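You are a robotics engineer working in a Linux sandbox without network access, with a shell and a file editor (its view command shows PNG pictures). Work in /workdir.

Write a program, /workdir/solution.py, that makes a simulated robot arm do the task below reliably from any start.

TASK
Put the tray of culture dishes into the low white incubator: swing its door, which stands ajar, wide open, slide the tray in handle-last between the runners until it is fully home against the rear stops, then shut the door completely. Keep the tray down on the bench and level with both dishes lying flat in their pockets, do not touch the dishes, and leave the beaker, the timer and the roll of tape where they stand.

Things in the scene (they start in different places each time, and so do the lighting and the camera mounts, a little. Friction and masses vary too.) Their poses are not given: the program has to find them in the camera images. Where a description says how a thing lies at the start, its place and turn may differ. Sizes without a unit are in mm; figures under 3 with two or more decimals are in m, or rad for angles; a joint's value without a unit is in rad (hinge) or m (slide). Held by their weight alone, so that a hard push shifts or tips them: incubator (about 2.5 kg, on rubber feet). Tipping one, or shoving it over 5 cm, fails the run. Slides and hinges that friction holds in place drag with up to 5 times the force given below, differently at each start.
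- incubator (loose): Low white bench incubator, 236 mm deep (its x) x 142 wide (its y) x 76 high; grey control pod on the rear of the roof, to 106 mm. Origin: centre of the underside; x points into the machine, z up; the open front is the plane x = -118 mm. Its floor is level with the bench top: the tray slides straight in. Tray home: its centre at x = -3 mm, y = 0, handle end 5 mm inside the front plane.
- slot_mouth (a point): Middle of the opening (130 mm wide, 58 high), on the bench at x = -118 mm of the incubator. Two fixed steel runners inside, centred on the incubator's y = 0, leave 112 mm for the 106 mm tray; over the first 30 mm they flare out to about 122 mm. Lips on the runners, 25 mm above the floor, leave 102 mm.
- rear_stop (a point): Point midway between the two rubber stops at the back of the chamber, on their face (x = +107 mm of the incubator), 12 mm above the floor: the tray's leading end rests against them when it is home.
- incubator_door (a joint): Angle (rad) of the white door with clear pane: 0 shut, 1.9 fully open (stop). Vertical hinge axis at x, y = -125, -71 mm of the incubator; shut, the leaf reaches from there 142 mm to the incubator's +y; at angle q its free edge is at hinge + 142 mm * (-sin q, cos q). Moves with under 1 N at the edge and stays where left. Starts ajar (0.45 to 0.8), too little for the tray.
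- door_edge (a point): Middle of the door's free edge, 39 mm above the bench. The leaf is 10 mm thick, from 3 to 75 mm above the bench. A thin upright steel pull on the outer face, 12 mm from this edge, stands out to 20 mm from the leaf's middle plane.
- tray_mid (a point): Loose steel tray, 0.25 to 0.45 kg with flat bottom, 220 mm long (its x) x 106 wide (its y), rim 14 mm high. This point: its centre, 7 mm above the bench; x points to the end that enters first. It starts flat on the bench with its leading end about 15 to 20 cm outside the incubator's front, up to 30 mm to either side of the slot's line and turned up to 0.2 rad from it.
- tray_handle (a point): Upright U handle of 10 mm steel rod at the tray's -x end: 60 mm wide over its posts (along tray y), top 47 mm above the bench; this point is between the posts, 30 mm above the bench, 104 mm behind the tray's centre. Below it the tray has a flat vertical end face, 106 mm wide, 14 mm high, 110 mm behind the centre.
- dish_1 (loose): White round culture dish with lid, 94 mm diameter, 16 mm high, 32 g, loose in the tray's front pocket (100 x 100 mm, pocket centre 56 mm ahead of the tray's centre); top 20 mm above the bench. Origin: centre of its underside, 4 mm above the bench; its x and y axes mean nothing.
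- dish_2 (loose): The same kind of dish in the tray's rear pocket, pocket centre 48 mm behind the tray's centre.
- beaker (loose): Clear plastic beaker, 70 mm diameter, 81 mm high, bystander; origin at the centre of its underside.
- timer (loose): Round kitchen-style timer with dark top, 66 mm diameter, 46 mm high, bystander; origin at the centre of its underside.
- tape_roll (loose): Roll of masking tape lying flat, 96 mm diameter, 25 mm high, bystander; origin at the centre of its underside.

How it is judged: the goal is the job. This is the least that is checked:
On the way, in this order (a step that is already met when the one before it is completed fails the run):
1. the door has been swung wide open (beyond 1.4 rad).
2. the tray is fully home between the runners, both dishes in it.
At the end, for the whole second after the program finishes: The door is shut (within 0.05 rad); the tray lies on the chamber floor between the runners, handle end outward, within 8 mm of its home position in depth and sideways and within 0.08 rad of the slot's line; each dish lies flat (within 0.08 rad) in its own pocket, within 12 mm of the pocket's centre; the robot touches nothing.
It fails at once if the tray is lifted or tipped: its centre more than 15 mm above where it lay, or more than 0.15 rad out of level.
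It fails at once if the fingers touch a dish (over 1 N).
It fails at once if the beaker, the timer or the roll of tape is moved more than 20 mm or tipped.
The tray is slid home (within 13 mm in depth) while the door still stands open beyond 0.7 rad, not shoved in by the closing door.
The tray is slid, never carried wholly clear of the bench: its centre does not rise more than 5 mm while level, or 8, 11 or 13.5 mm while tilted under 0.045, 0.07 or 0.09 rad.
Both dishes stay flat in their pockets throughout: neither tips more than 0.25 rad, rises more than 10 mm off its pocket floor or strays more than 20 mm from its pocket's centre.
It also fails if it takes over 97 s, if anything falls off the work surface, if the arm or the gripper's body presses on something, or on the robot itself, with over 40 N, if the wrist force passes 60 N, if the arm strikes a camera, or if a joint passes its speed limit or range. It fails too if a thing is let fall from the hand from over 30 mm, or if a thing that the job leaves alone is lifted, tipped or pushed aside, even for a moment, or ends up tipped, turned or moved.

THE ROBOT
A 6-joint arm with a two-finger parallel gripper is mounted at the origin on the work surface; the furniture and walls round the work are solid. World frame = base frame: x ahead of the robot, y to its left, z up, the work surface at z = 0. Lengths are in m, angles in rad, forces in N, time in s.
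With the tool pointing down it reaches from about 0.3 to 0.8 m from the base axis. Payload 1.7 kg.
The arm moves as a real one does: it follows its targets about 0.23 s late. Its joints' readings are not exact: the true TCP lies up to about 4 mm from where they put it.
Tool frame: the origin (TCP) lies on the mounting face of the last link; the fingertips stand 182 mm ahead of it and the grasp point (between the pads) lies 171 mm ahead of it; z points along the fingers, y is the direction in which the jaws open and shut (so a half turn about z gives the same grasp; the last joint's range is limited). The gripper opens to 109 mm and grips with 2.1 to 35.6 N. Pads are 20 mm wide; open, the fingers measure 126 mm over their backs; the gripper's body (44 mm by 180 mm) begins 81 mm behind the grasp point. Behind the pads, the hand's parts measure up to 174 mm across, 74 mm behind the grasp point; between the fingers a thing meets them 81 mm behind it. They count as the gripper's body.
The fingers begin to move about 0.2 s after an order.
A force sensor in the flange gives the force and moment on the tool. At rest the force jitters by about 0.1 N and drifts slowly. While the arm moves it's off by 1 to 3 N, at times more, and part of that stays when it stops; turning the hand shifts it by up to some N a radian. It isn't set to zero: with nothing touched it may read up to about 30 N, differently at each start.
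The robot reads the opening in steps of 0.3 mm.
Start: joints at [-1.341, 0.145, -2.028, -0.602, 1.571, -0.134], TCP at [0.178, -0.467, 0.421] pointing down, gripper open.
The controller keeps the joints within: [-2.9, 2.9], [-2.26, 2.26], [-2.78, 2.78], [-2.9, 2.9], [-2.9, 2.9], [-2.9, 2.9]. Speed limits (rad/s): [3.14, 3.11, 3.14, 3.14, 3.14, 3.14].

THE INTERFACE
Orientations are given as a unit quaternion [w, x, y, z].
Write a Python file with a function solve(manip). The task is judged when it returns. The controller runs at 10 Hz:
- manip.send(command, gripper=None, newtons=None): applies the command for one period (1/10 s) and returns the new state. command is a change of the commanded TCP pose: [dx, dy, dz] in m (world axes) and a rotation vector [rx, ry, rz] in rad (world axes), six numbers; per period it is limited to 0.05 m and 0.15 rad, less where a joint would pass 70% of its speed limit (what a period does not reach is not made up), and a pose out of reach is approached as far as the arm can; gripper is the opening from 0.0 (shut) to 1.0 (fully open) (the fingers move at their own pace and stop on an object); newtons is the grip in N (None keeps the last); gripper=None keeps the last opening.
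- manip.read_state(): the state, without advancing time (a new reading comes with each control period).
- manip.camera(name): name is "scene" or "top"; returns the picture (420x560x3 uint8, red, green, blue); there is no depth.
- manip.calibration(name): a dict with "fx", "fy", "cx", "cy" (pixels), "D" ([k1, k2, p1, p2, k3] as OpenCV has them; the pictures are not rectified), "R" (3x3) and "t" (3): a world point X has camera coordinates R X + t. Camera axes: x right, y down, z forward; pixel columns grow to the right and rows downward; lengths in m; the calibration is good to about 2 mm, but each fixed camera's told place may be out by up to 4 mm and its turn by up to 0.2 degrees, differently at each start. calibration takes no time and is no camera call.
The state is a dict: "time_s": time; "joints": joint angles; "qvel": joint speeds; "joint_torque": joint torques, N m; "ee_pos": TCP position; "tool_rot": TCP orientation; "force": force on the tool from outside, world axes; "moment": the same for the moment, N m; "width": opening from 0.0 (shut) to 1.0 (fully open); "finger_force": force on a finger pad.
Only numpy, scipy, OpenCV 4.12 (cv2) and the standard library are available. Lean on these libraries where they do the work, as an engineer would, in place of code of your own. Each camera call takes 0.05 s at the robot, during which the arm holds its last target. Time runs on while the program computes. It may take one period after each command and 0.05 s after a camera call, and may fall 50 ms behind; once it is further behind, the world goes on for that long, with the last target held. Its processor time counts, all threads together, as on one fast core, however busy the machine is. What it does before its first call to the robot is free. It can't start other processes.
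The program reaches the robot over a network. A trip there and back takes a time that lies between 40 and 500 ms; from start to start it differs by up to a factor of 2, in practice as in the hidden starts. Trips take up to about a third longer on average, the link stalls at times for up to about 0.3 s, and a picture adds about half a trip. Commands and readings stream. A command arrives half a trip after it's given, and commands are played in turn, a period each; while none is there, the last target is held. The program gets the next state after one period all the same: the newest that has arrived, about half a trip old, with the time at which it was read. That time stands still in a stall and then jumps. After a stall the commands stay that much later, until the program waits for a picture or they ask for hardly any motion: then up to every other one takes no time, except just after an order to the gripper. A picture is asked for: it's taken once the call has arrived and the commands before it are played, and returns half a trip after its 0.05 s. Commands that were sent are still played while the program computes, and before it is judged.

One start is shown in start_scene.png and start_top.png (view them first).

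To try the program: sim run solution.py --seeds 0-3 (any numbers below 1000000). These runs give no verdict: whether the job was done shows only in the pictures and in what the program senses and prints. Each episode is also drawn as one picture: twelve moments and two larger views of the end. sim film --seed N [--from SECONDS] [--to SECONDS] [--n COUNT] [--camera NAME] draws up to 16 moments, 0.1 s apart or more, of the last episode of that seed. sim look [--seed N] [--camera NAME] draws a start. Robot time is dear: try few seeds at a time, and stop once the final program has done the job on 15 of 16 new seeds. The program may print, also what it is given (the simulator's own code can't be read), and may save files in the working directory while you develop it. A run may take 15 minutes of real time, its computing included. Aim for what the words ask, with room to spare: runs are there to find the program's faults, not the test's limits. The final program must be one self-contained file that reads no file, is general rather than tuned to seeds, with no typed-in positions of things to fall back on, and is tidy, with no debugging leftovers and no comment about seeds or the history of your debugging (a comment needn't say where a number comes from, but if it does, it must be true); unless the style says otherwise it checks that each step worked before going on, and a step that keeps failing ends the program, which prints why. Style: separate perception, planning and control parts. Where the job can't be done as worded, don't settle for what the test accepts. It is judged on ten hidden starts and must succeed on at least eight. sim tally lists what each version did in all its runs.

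View /workdir/start_scene.png

View /workdir/start_top.png

```bash
cd /workdir; ls -la; sim --help; sim run --help; sim look --help; sim film --help; nproc; python3 -c "import cv2, scipy, numpy; print(cv2.__version__, scipy.__version__, numpy.__version__)"; pip list 2>/dev/null
```

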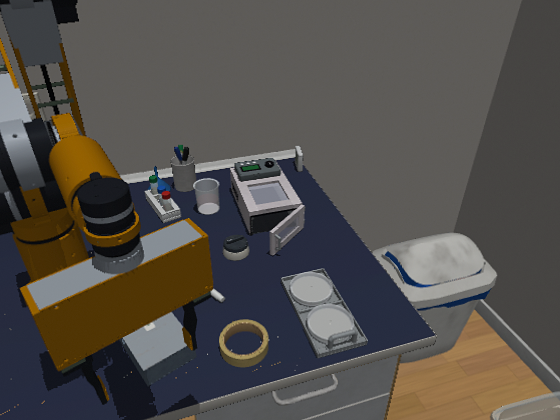

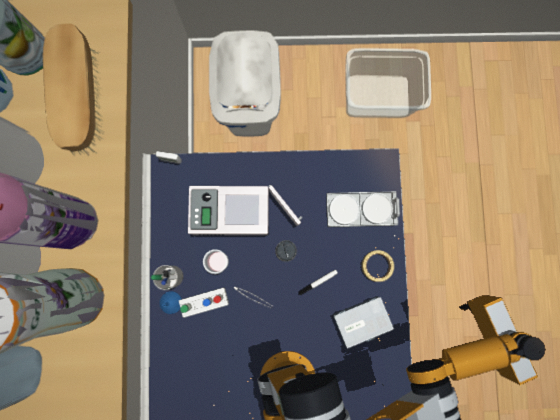

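```text
total 620
drwxr-xr-x  3 agent agent   4096 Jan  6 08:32 .
drwxr-xr-x 23 root  root    4096 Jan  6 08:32 ..
drwxr-xr-x  2 agent agent   4096 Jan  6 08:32 pics
-rw-r--r--  1 agent agent 273846 Jan  1  1970 start_scene.png
-rw-r--r--  1 agent agent 344732 Jan  1  1970 start_top.png
usage: sim [-h] {run,look,film,tally} ...

positional arguments:
  {run,look,film,tally}

options:
  -h, --help            show this help message and exit
usage: sim run [-h] [--seeds SEEDS] [--film] program

positional arguments:
  program

options:
  -h, --help     show this help message and exit
  --seeds SEEDS
  --film
usage: sim look [-h] [--seed SEED] [--camera CAMERA]

options:
  -h, --help       show this help message and exit
  --seed SEED
  --camera CAMERA
usage: sim film [-h] [--seed SEED] [--from START] [--to STOP] [--n N]
                [--camera CAMERA]

options:
  -h, --help       show this help message and exit
  --seed SEED
  --from START
  --to STOP
  --n N
  --camera CAMERA
4
4.12.0 1.16.1 2.3.5
```

```bash
cd /workdir; for s in 1 2 3; do sim look --seed $s; done; ls -la pics; sim tally
```

```text
picture: /workdir/pics/look_1.png
picture: /workdir/pics/look_2.png
picture: /workdir/pics/look_3.png
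total 816
drwxr-xr-x 2 agent agent   4096 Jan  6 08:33 .
drwxr-xr-x 3 agent agent   4096 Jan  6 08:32 ..
-rw-r--r-- 1 agent agent 268930 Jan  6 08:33 look_1.png
-rw-r--r-- 1 agent agent 275432 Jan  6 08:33 look_2.png
-rw-r--r-- 1 agent agent 275915 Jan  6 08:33 look_3.png
no runs yet
```

View /workdir/pics/look_1.png

```bash
cd /workdir; mkdir -p data; cat > probe.py <<'E'
import numpy as np, cv2, pickle, time, os, glob
def solve(m):
    n=len(glob.glob('/workdir/data/p*.pkl'))
    d={}
    for c in ('scene','top'):
        d[c]=[m.camera(c) for _ in range(2)]
        d['cal_'+c]=m.calibration(c)
    d['state']=m.read_state()
    print(d['cal_scene'],d['cal_top'],d['state'], os.getcwd())
    pickle.dump(d,open('data/p%03d.pkl'%n,'wb'))
E
sim run probe.py --seeds 0-3; ls data pics
```

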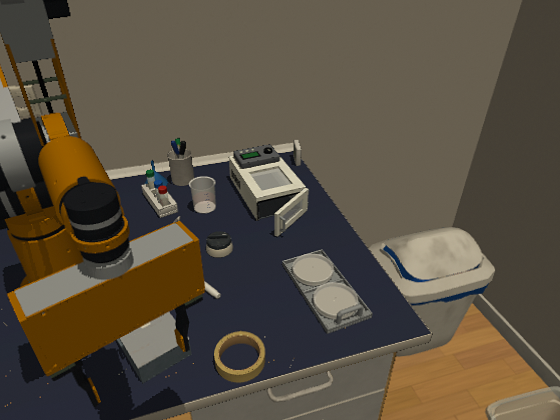

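```text
seed 0: ran (2.08 s)
  peaks (forces smoothed over 0.04 s; joint_speed as a share of its limit): {'wrist_N': 0.09, 'joint_speed': 0.0}
  printed:
    {'fx': 447.87532986928454, 'fy': 447.87532986928454, 'cx': 273.91331412900723, 'cy': 213.49578386606615, 'D': array([0.04830028, 0.        , 0.        , 0.        , 0.        ]), 'R': array([[ 0.95384287, -0.29927519, -0.02486227],
           [-0.19658342, -0.55966533, -0.80506501],
           [ 0.22702144,  0.77279304, -0.59266533]]), 't': array([-0.44884462,  0.14519125,  1.04529188])} {'fx': 431.31839122487065, 'fy': 431.31839122487065, 'cx': 279.79315883554756, 'cy': 210.78195777000937, 'D': array([-0.01055385,  0.        ,  0.        ,  0.        ,  0.        ]), 'R': array([[ 0.00408138, -0.99998967,  0.00199974],
           [-0.99391073, -0.00427675, -0.11010525],
           [ 0.11011266, -0.00153818, -0.99391792]]), 't': array([0.03768674, 0.50478474, 1.3148279 ])} {'time_s': 0.7333, 'joints': array([-1.3410106 ,  0.14480879, -2.02815211, -0.60191017,  1.57078631,
           -0.13399366]), 'qvel': array([-1.62984480e-04, -1.57204007e-05, -1.03514248e-03,  2.27717340e-04,
           -9.85824011e-05, -2.45122289e-04]), 'joint_torque': array([-3.12697799e-02, -2.60408816e+01,  1.72976508e+01, -3.14468276e+00,
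            1.42730511e-02, -9.47365112e-03]), 'ee_pos': array([ 0.17792296, -0.46725748,  0.42077606]), 'tool_rot': array([-8.18295652e-05,  8.23349504e-01, -5.67534650e-01, -9.75181138e-05]), 'force': array([  7.90849582,  15.35560059, -26.15709931]), 'moment': array([ 0.50009394, -0.01528129,  0.13685725]), 'finger_force': 0.0, 'width': 1.0007722007722009} /workdir
seed 1: ran (1.99 s)
  peaks (forces smoothed over 0.04 s; joint_speed as a share of its limit): {'wrist_N': 0.09, 'joint_speed': 0.0}
  printed:
    {'fx': 447.87532986928454, 'fy': 447.87532986928454, 'cx': 273.91331412900723, 'cy': 213.49578386606615, 'D': array([0.04830028, 0.        , 0.        , 0.        , 0.        ]), 'R': array([[ 0.95293752, -0.30316315, -0.00148027],
           [-0.18094043, -0.56482164, -0.80513171],
           [ 0.24325018,  0.76750806, -0.5930942 ]]), 't': array([-0.47813277,  0.15388402,  1.02282703])} {'fx': 431.31839122487065, 'fy': 431.31839122487065, 'cx': 279.79315883554756, 'cy': 210.78195777000937, 'D': array([-0.01055385,  0.        ,  0.        ,  0.        ,  0.        ]), 'R': array([[-0.01932617, -0.99979367,  0.00625436],
           [-0.99615688,  0.01872061, -0.08556294],
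           [ 0.08542821, -0.00788393, -0.99631314]]), 't': array([0.02885199, 0.47339606, 1.32399602])} {'time_s': 0.65, 'joints': array([-1.34099645,  0.14482633, -2.0281301 , -0.60194486,  1.57080694,
           -0.13401161]), 'qvel': array([-0.00072171, -0.00162211, -0.00045957,  0.00030316, -0.00094949,
            0.00061515]), 'joint_torque': array([-6.15429155e-03, -2.58076585e+01,  1.73004241e+01, -3.17446416e+00,
           -2.59637971e-02, -9.84127459e-03]), 'ee_pos': array([ 0.17793239, -0.46726319,  0.4207842 ]), 'tool_rot': array([-7.62971282e-05,  8.23358610e-01, -5.67521442e-01, -7.60907327e-05]), 'force': array([  2.52674923, -14.48482406,  -6.80079643]), 'moment': array([ 0.04072425, -0.00545431,  0.02288441]), 'finger_force': 0.0, 'width': 1.0007722007722009} /workdir
seed 2: ran (1.82 s)
  peaks (forces smoothed over 0.04 s; joint_speed as a share of its limit): {'wrist_N': 0.09, 'joint_speed': 0.0}
  printed:
    {'fx': 447.87532986928454, 'fy': 447.87532986928454, 'cx': 273.91331412900723, 'cy': 213.49578386606615, 'D': array([0.04830028, 0.        , 0.        , 0.        , 0.        ]), 'R': array([[ 0.95678984, -0.29072947,  0.0054375 ],
           [-0.17030779, -0.57544318, -0.79991275],
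           [ 0.23568719,  0.76442235, -0.60009168]]), 't': array([-0.46087194,  0.12878199,  1.05032635])} {'fx': 431.31839122487065, 'fy': 431.31839122487065, 'cx': 279.79315883554756, 'cy': 210.78195777000937, 'D': array([-0.01055385,  0.        ,  0.        ,  0.        ,  0.        ]), 'R': array([[-0.02899591, -0.99956469, -0.00544591],
           [-0.99396425,  0.02940927, -0.10568896],
           [ 0.10580311,  0.00234849, -0.99438433]]), 't': array([0.04135345, 0.48726398, 1.34188577])} {'time_s': 0.5, 'joints': array([-1.34099058,  0.14557333, -2.028151  , -0.60191574,  1.57077615,
           -0.13397887]), 'qvel': array([-3.84303123e-04, -4.99794885e-03,  2.28359456e-04,  4.58664913e-04,
            7.98217478e-05, -9.56269555e-04]), 'joint_torque': array([-2.04461376e-02, -2.72044613e+01,  1.72750386e+01, -3.16769072e+00,
           -1.19342701e-03,  2.41308628e-02]), 'ee_pos': array([ 0.17795812, -0.4673661 ,  0.42039882]), 'tool_rot': array([-3.32869860e-04,  8.23350890e-01, -5.67532427e-01, -3.81404811e-04]), 'force': array([ -0.69680469,  -5.63071741, -22.59850798]), 'moment': array([ 0.13691262, -0.34054905,  0.08575486]), 'finger_force': 0.0, 'width': 1.0007722007722009} /workdir
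seed 3: ran (1.86 s)
  peaks (forces smoothed over 0.04 s; joint_speed as a share of its limit): {'wrist_N': 0.09, 'joint_speed': 0.0}
  printed:
    {'fx': 447.87532986928454, 'fy': 447.87532986928454, 'cx': 273.91331412900723, 'cy': 213.49578386606615, 'D': array([0.04830028, 0.        , 0.        , 0.        , 0.        ]), 'R': array([[ 0.96343984, -0.26708431,  0.02120486],
           [-0.14146807, -0.57432676, -0.80630984],
           [ 0.22753122,  0.77383121, -0.59111319]]), 't': array([-0.45917154,  0.13926912,  1.04531748])} {'fx': 431.31839122487065, 'fy': 431.31839122487065, 'cx': 279.79315883554756, 'cy': 210.78195777000937, 'D': array([-0.01055385,  0.        ,  0.        ,  0.        ,  0.        ]), 'R': array([[-0.01254868, -0.99990931, -0.00488985],
           [-0.99558238,  0.01294915, -0.09299488],
           [ 0.09304977,  0.00370129, -0.99565458]]), 't': array([0.03456148, 0.48560589, 1.34191596])} {'time_s': 0.5333, 'joints': array([-1.34101319,  0.14538157, -2.02813633, -0.60192766,  1.57078627,
           -0.13397019]), 'qvel': array([ 0.00031412, -0.00712547, -0.00058394, -0.00043696, -0.00061855,
            0.00136711]), 'joint_torque': array([ 8.99411924e-03, -2.63264960e+01,  1.72738025e+01, -3.19571698e+00,
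            6.11529091e-03, -1.10029843e-02]), 'ee_pos': array([ 0.17794223, -0.4673455 ,  0.42050278]), 'tool_rot': array([-2.63207832e-04,  8.23342050e-01, -5.67545338e-01, -2.97195129e-04]), 'force': array([ 7.62917361, -0.45137409,  0.59939913]), 'moment': array([-0.01168192, -0.09292155,  0.06243648]), 'finger_force': 0.0, 'width': 1.0007722007722009} /workdir
4 run
data:
p000.pkl

pics:
look_1.png
look_2.png
look_3.png
```

```bash
cd /workdir; cat > z.py <<'E'
import pickle,cv2,numpy as np
d=pickle.load(open('data/p000.pkl','rb'))
print(d['cal_top'])
for c in('scene','top'):
    print(-d['cal_'+c]['R'].T@d['cal_'+c]['t'], np.abs(d[c][0].astype(int)-d[c][1]).mean())
a=d['top'][0][150:310,170:420,::-1]; cv2.imwrite('pics/a.png',cv2.resize(a,None,fx=6,fy=6,interpolation=cv2.INTER_NEAREST))
a=d['scene'][0][135:375,180:400,::-1]; cv2.imwrite('pics/b.png',cv2.resize(a,None,fx=5,fy=5,interpolation=cv2.INTER_NEAREST))
E
python3 z.py
```

View /workdir/pics/a.png

View /workdir/pics/b.png

```text
{'fx': 431.31839122487065, 'fy': 431.31839122487065, 'cx': 279.79315883554756, 'cy': 210.78195777000937, 'D': array([-0.01055385,  0.        ,  0.        ,  0.        ,  0.        ]), 'R': array([[ 0.00408138, -0.99998967,  0.00199974],
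       [-0.99391073, -0.00427675, -0.11010525],
       [ 0.11011266, -0.00153818, -0.99391792]]), 't': array([0.03768674, 0.50478474, 1.3148279 ])}
[ 0.21936577 -0.86086384  0.72523735] 0.5693154761904762
[0.35677795 0.04186763 1.3623351 ] 1.5093537414965987
```

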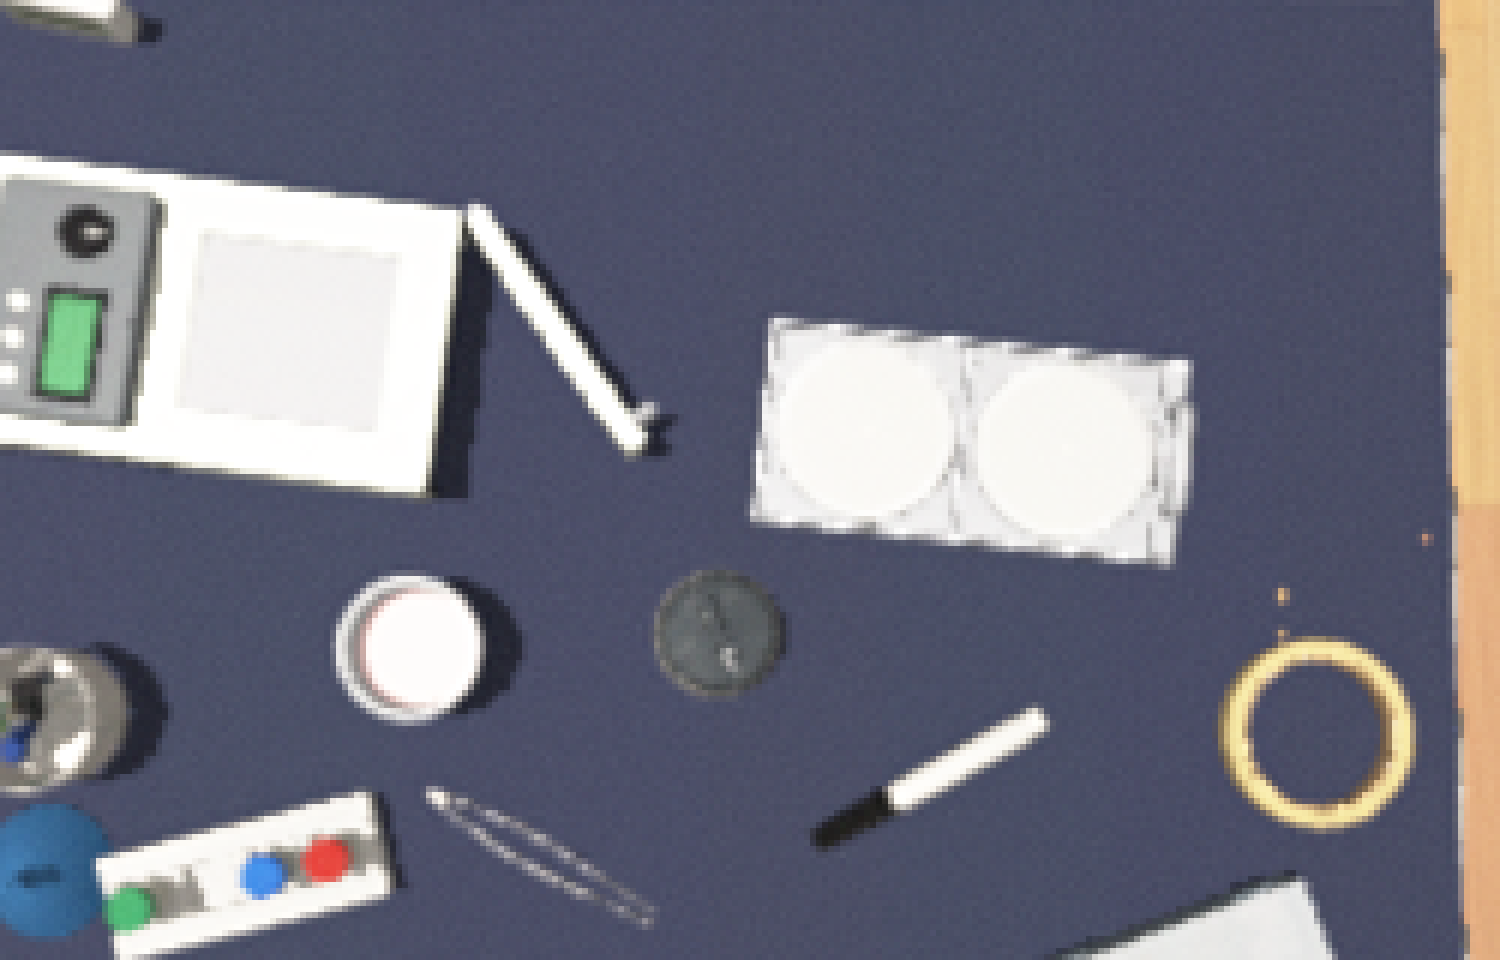

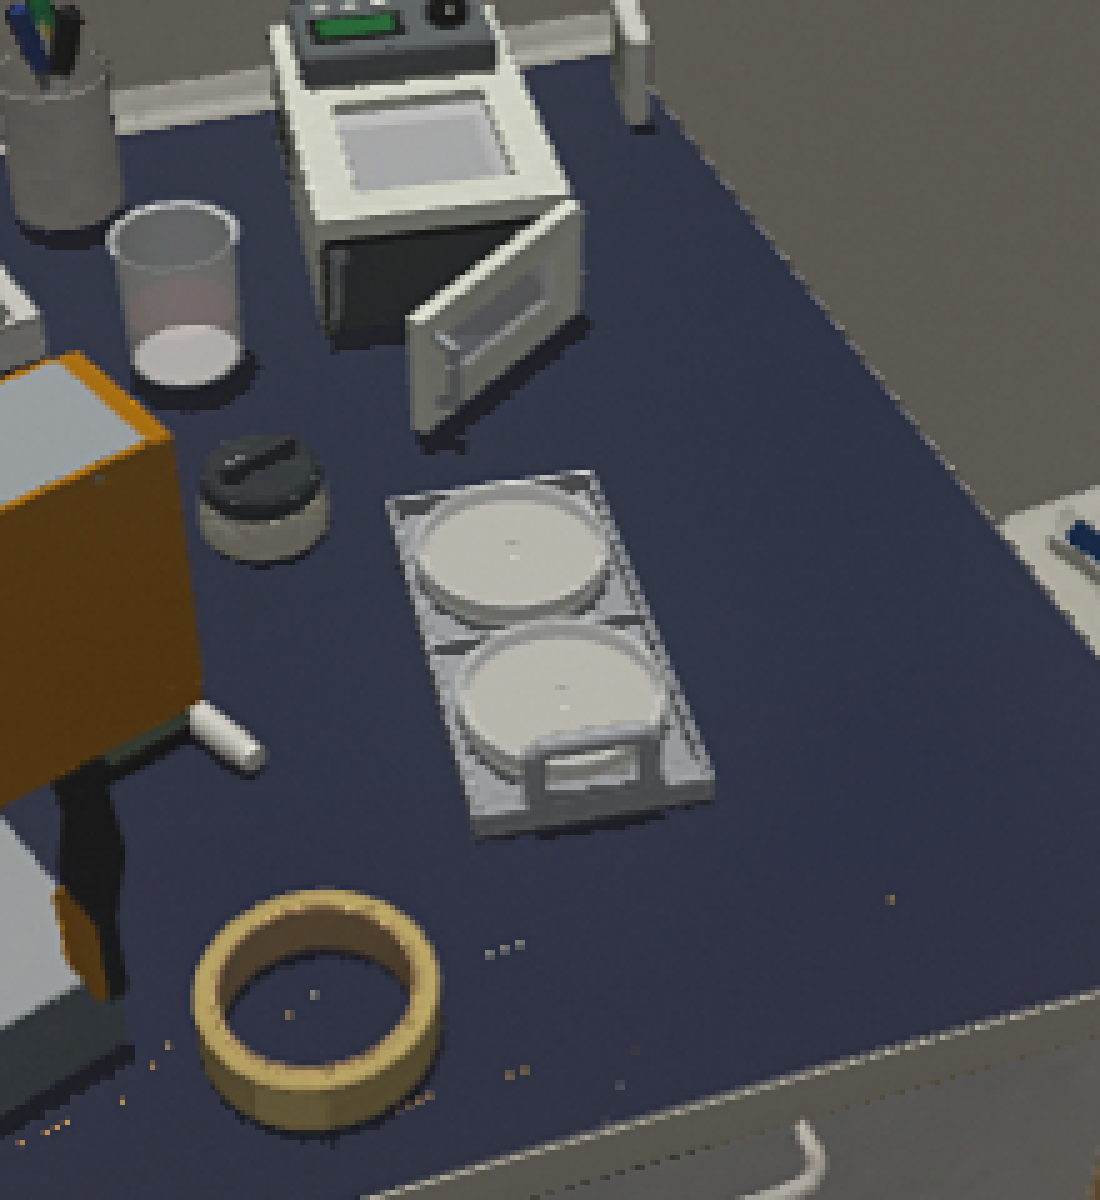

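```bash
cd /workdir; rm data/*; cat > probe.py <<'E'
import numpy as np, pickle
def solve(m):
    d={}
    for c in ('scene','top'):
        d[c]=m.camera(c)
        d['cal_'+c]=m.calibration(c)
    n='%08d'%int(abs(d['cal_top']['t'][0])*1e8)
    print(n)
    pickle.dump(d,open('data/p%s.pkl'%n,'wb'))
E
sim run probe.py --seeds 0-15 | grep -E "seed|^    [0-9]" | paste - - - | awk '{print $1,$2,$NF}'; ls data
cat > z.py <<'E'
import pickle,cv2,numpy as np,glob
t=[]
for f in sorted(glob.glob('data/p*.pkl')):
    d=pickle.load(open(f,'rb'))
    t.append(cv2.resize(d['top'][120:340,130:450,::-1],None,fx=1.5,fy=1.5))
cv2.imwrite('pics/a.png',np.vstack([np.hstack(t[i:i+4]) for i in range(0,16,4)]))
E
python3 z.py
```

View /workdir/pics/a.png

```text
seed 0: s)
02885199 seed 04135344
seed 3: s)
03292030 seed 03327269
seed 6: s)
01128272 seed 03128805
seed 9: s)
01959839 seed 02445618
seed 12: s)
04254547 seed 04244835
seed 15: 03732136
p00689996.pkl
p00739198.pkl
p01128272.pkl
p01959839.pkl
p02445618.pkl
p02885199.pkl
p03128805.pkl
p03292030.pkl
p03327269.pkl
p03456147.pkl
p03728229.pkl
p03732136.pkl
p03768673.pkl
p04135344.pkl
p04244835.pkl
p04254547.pkl
```

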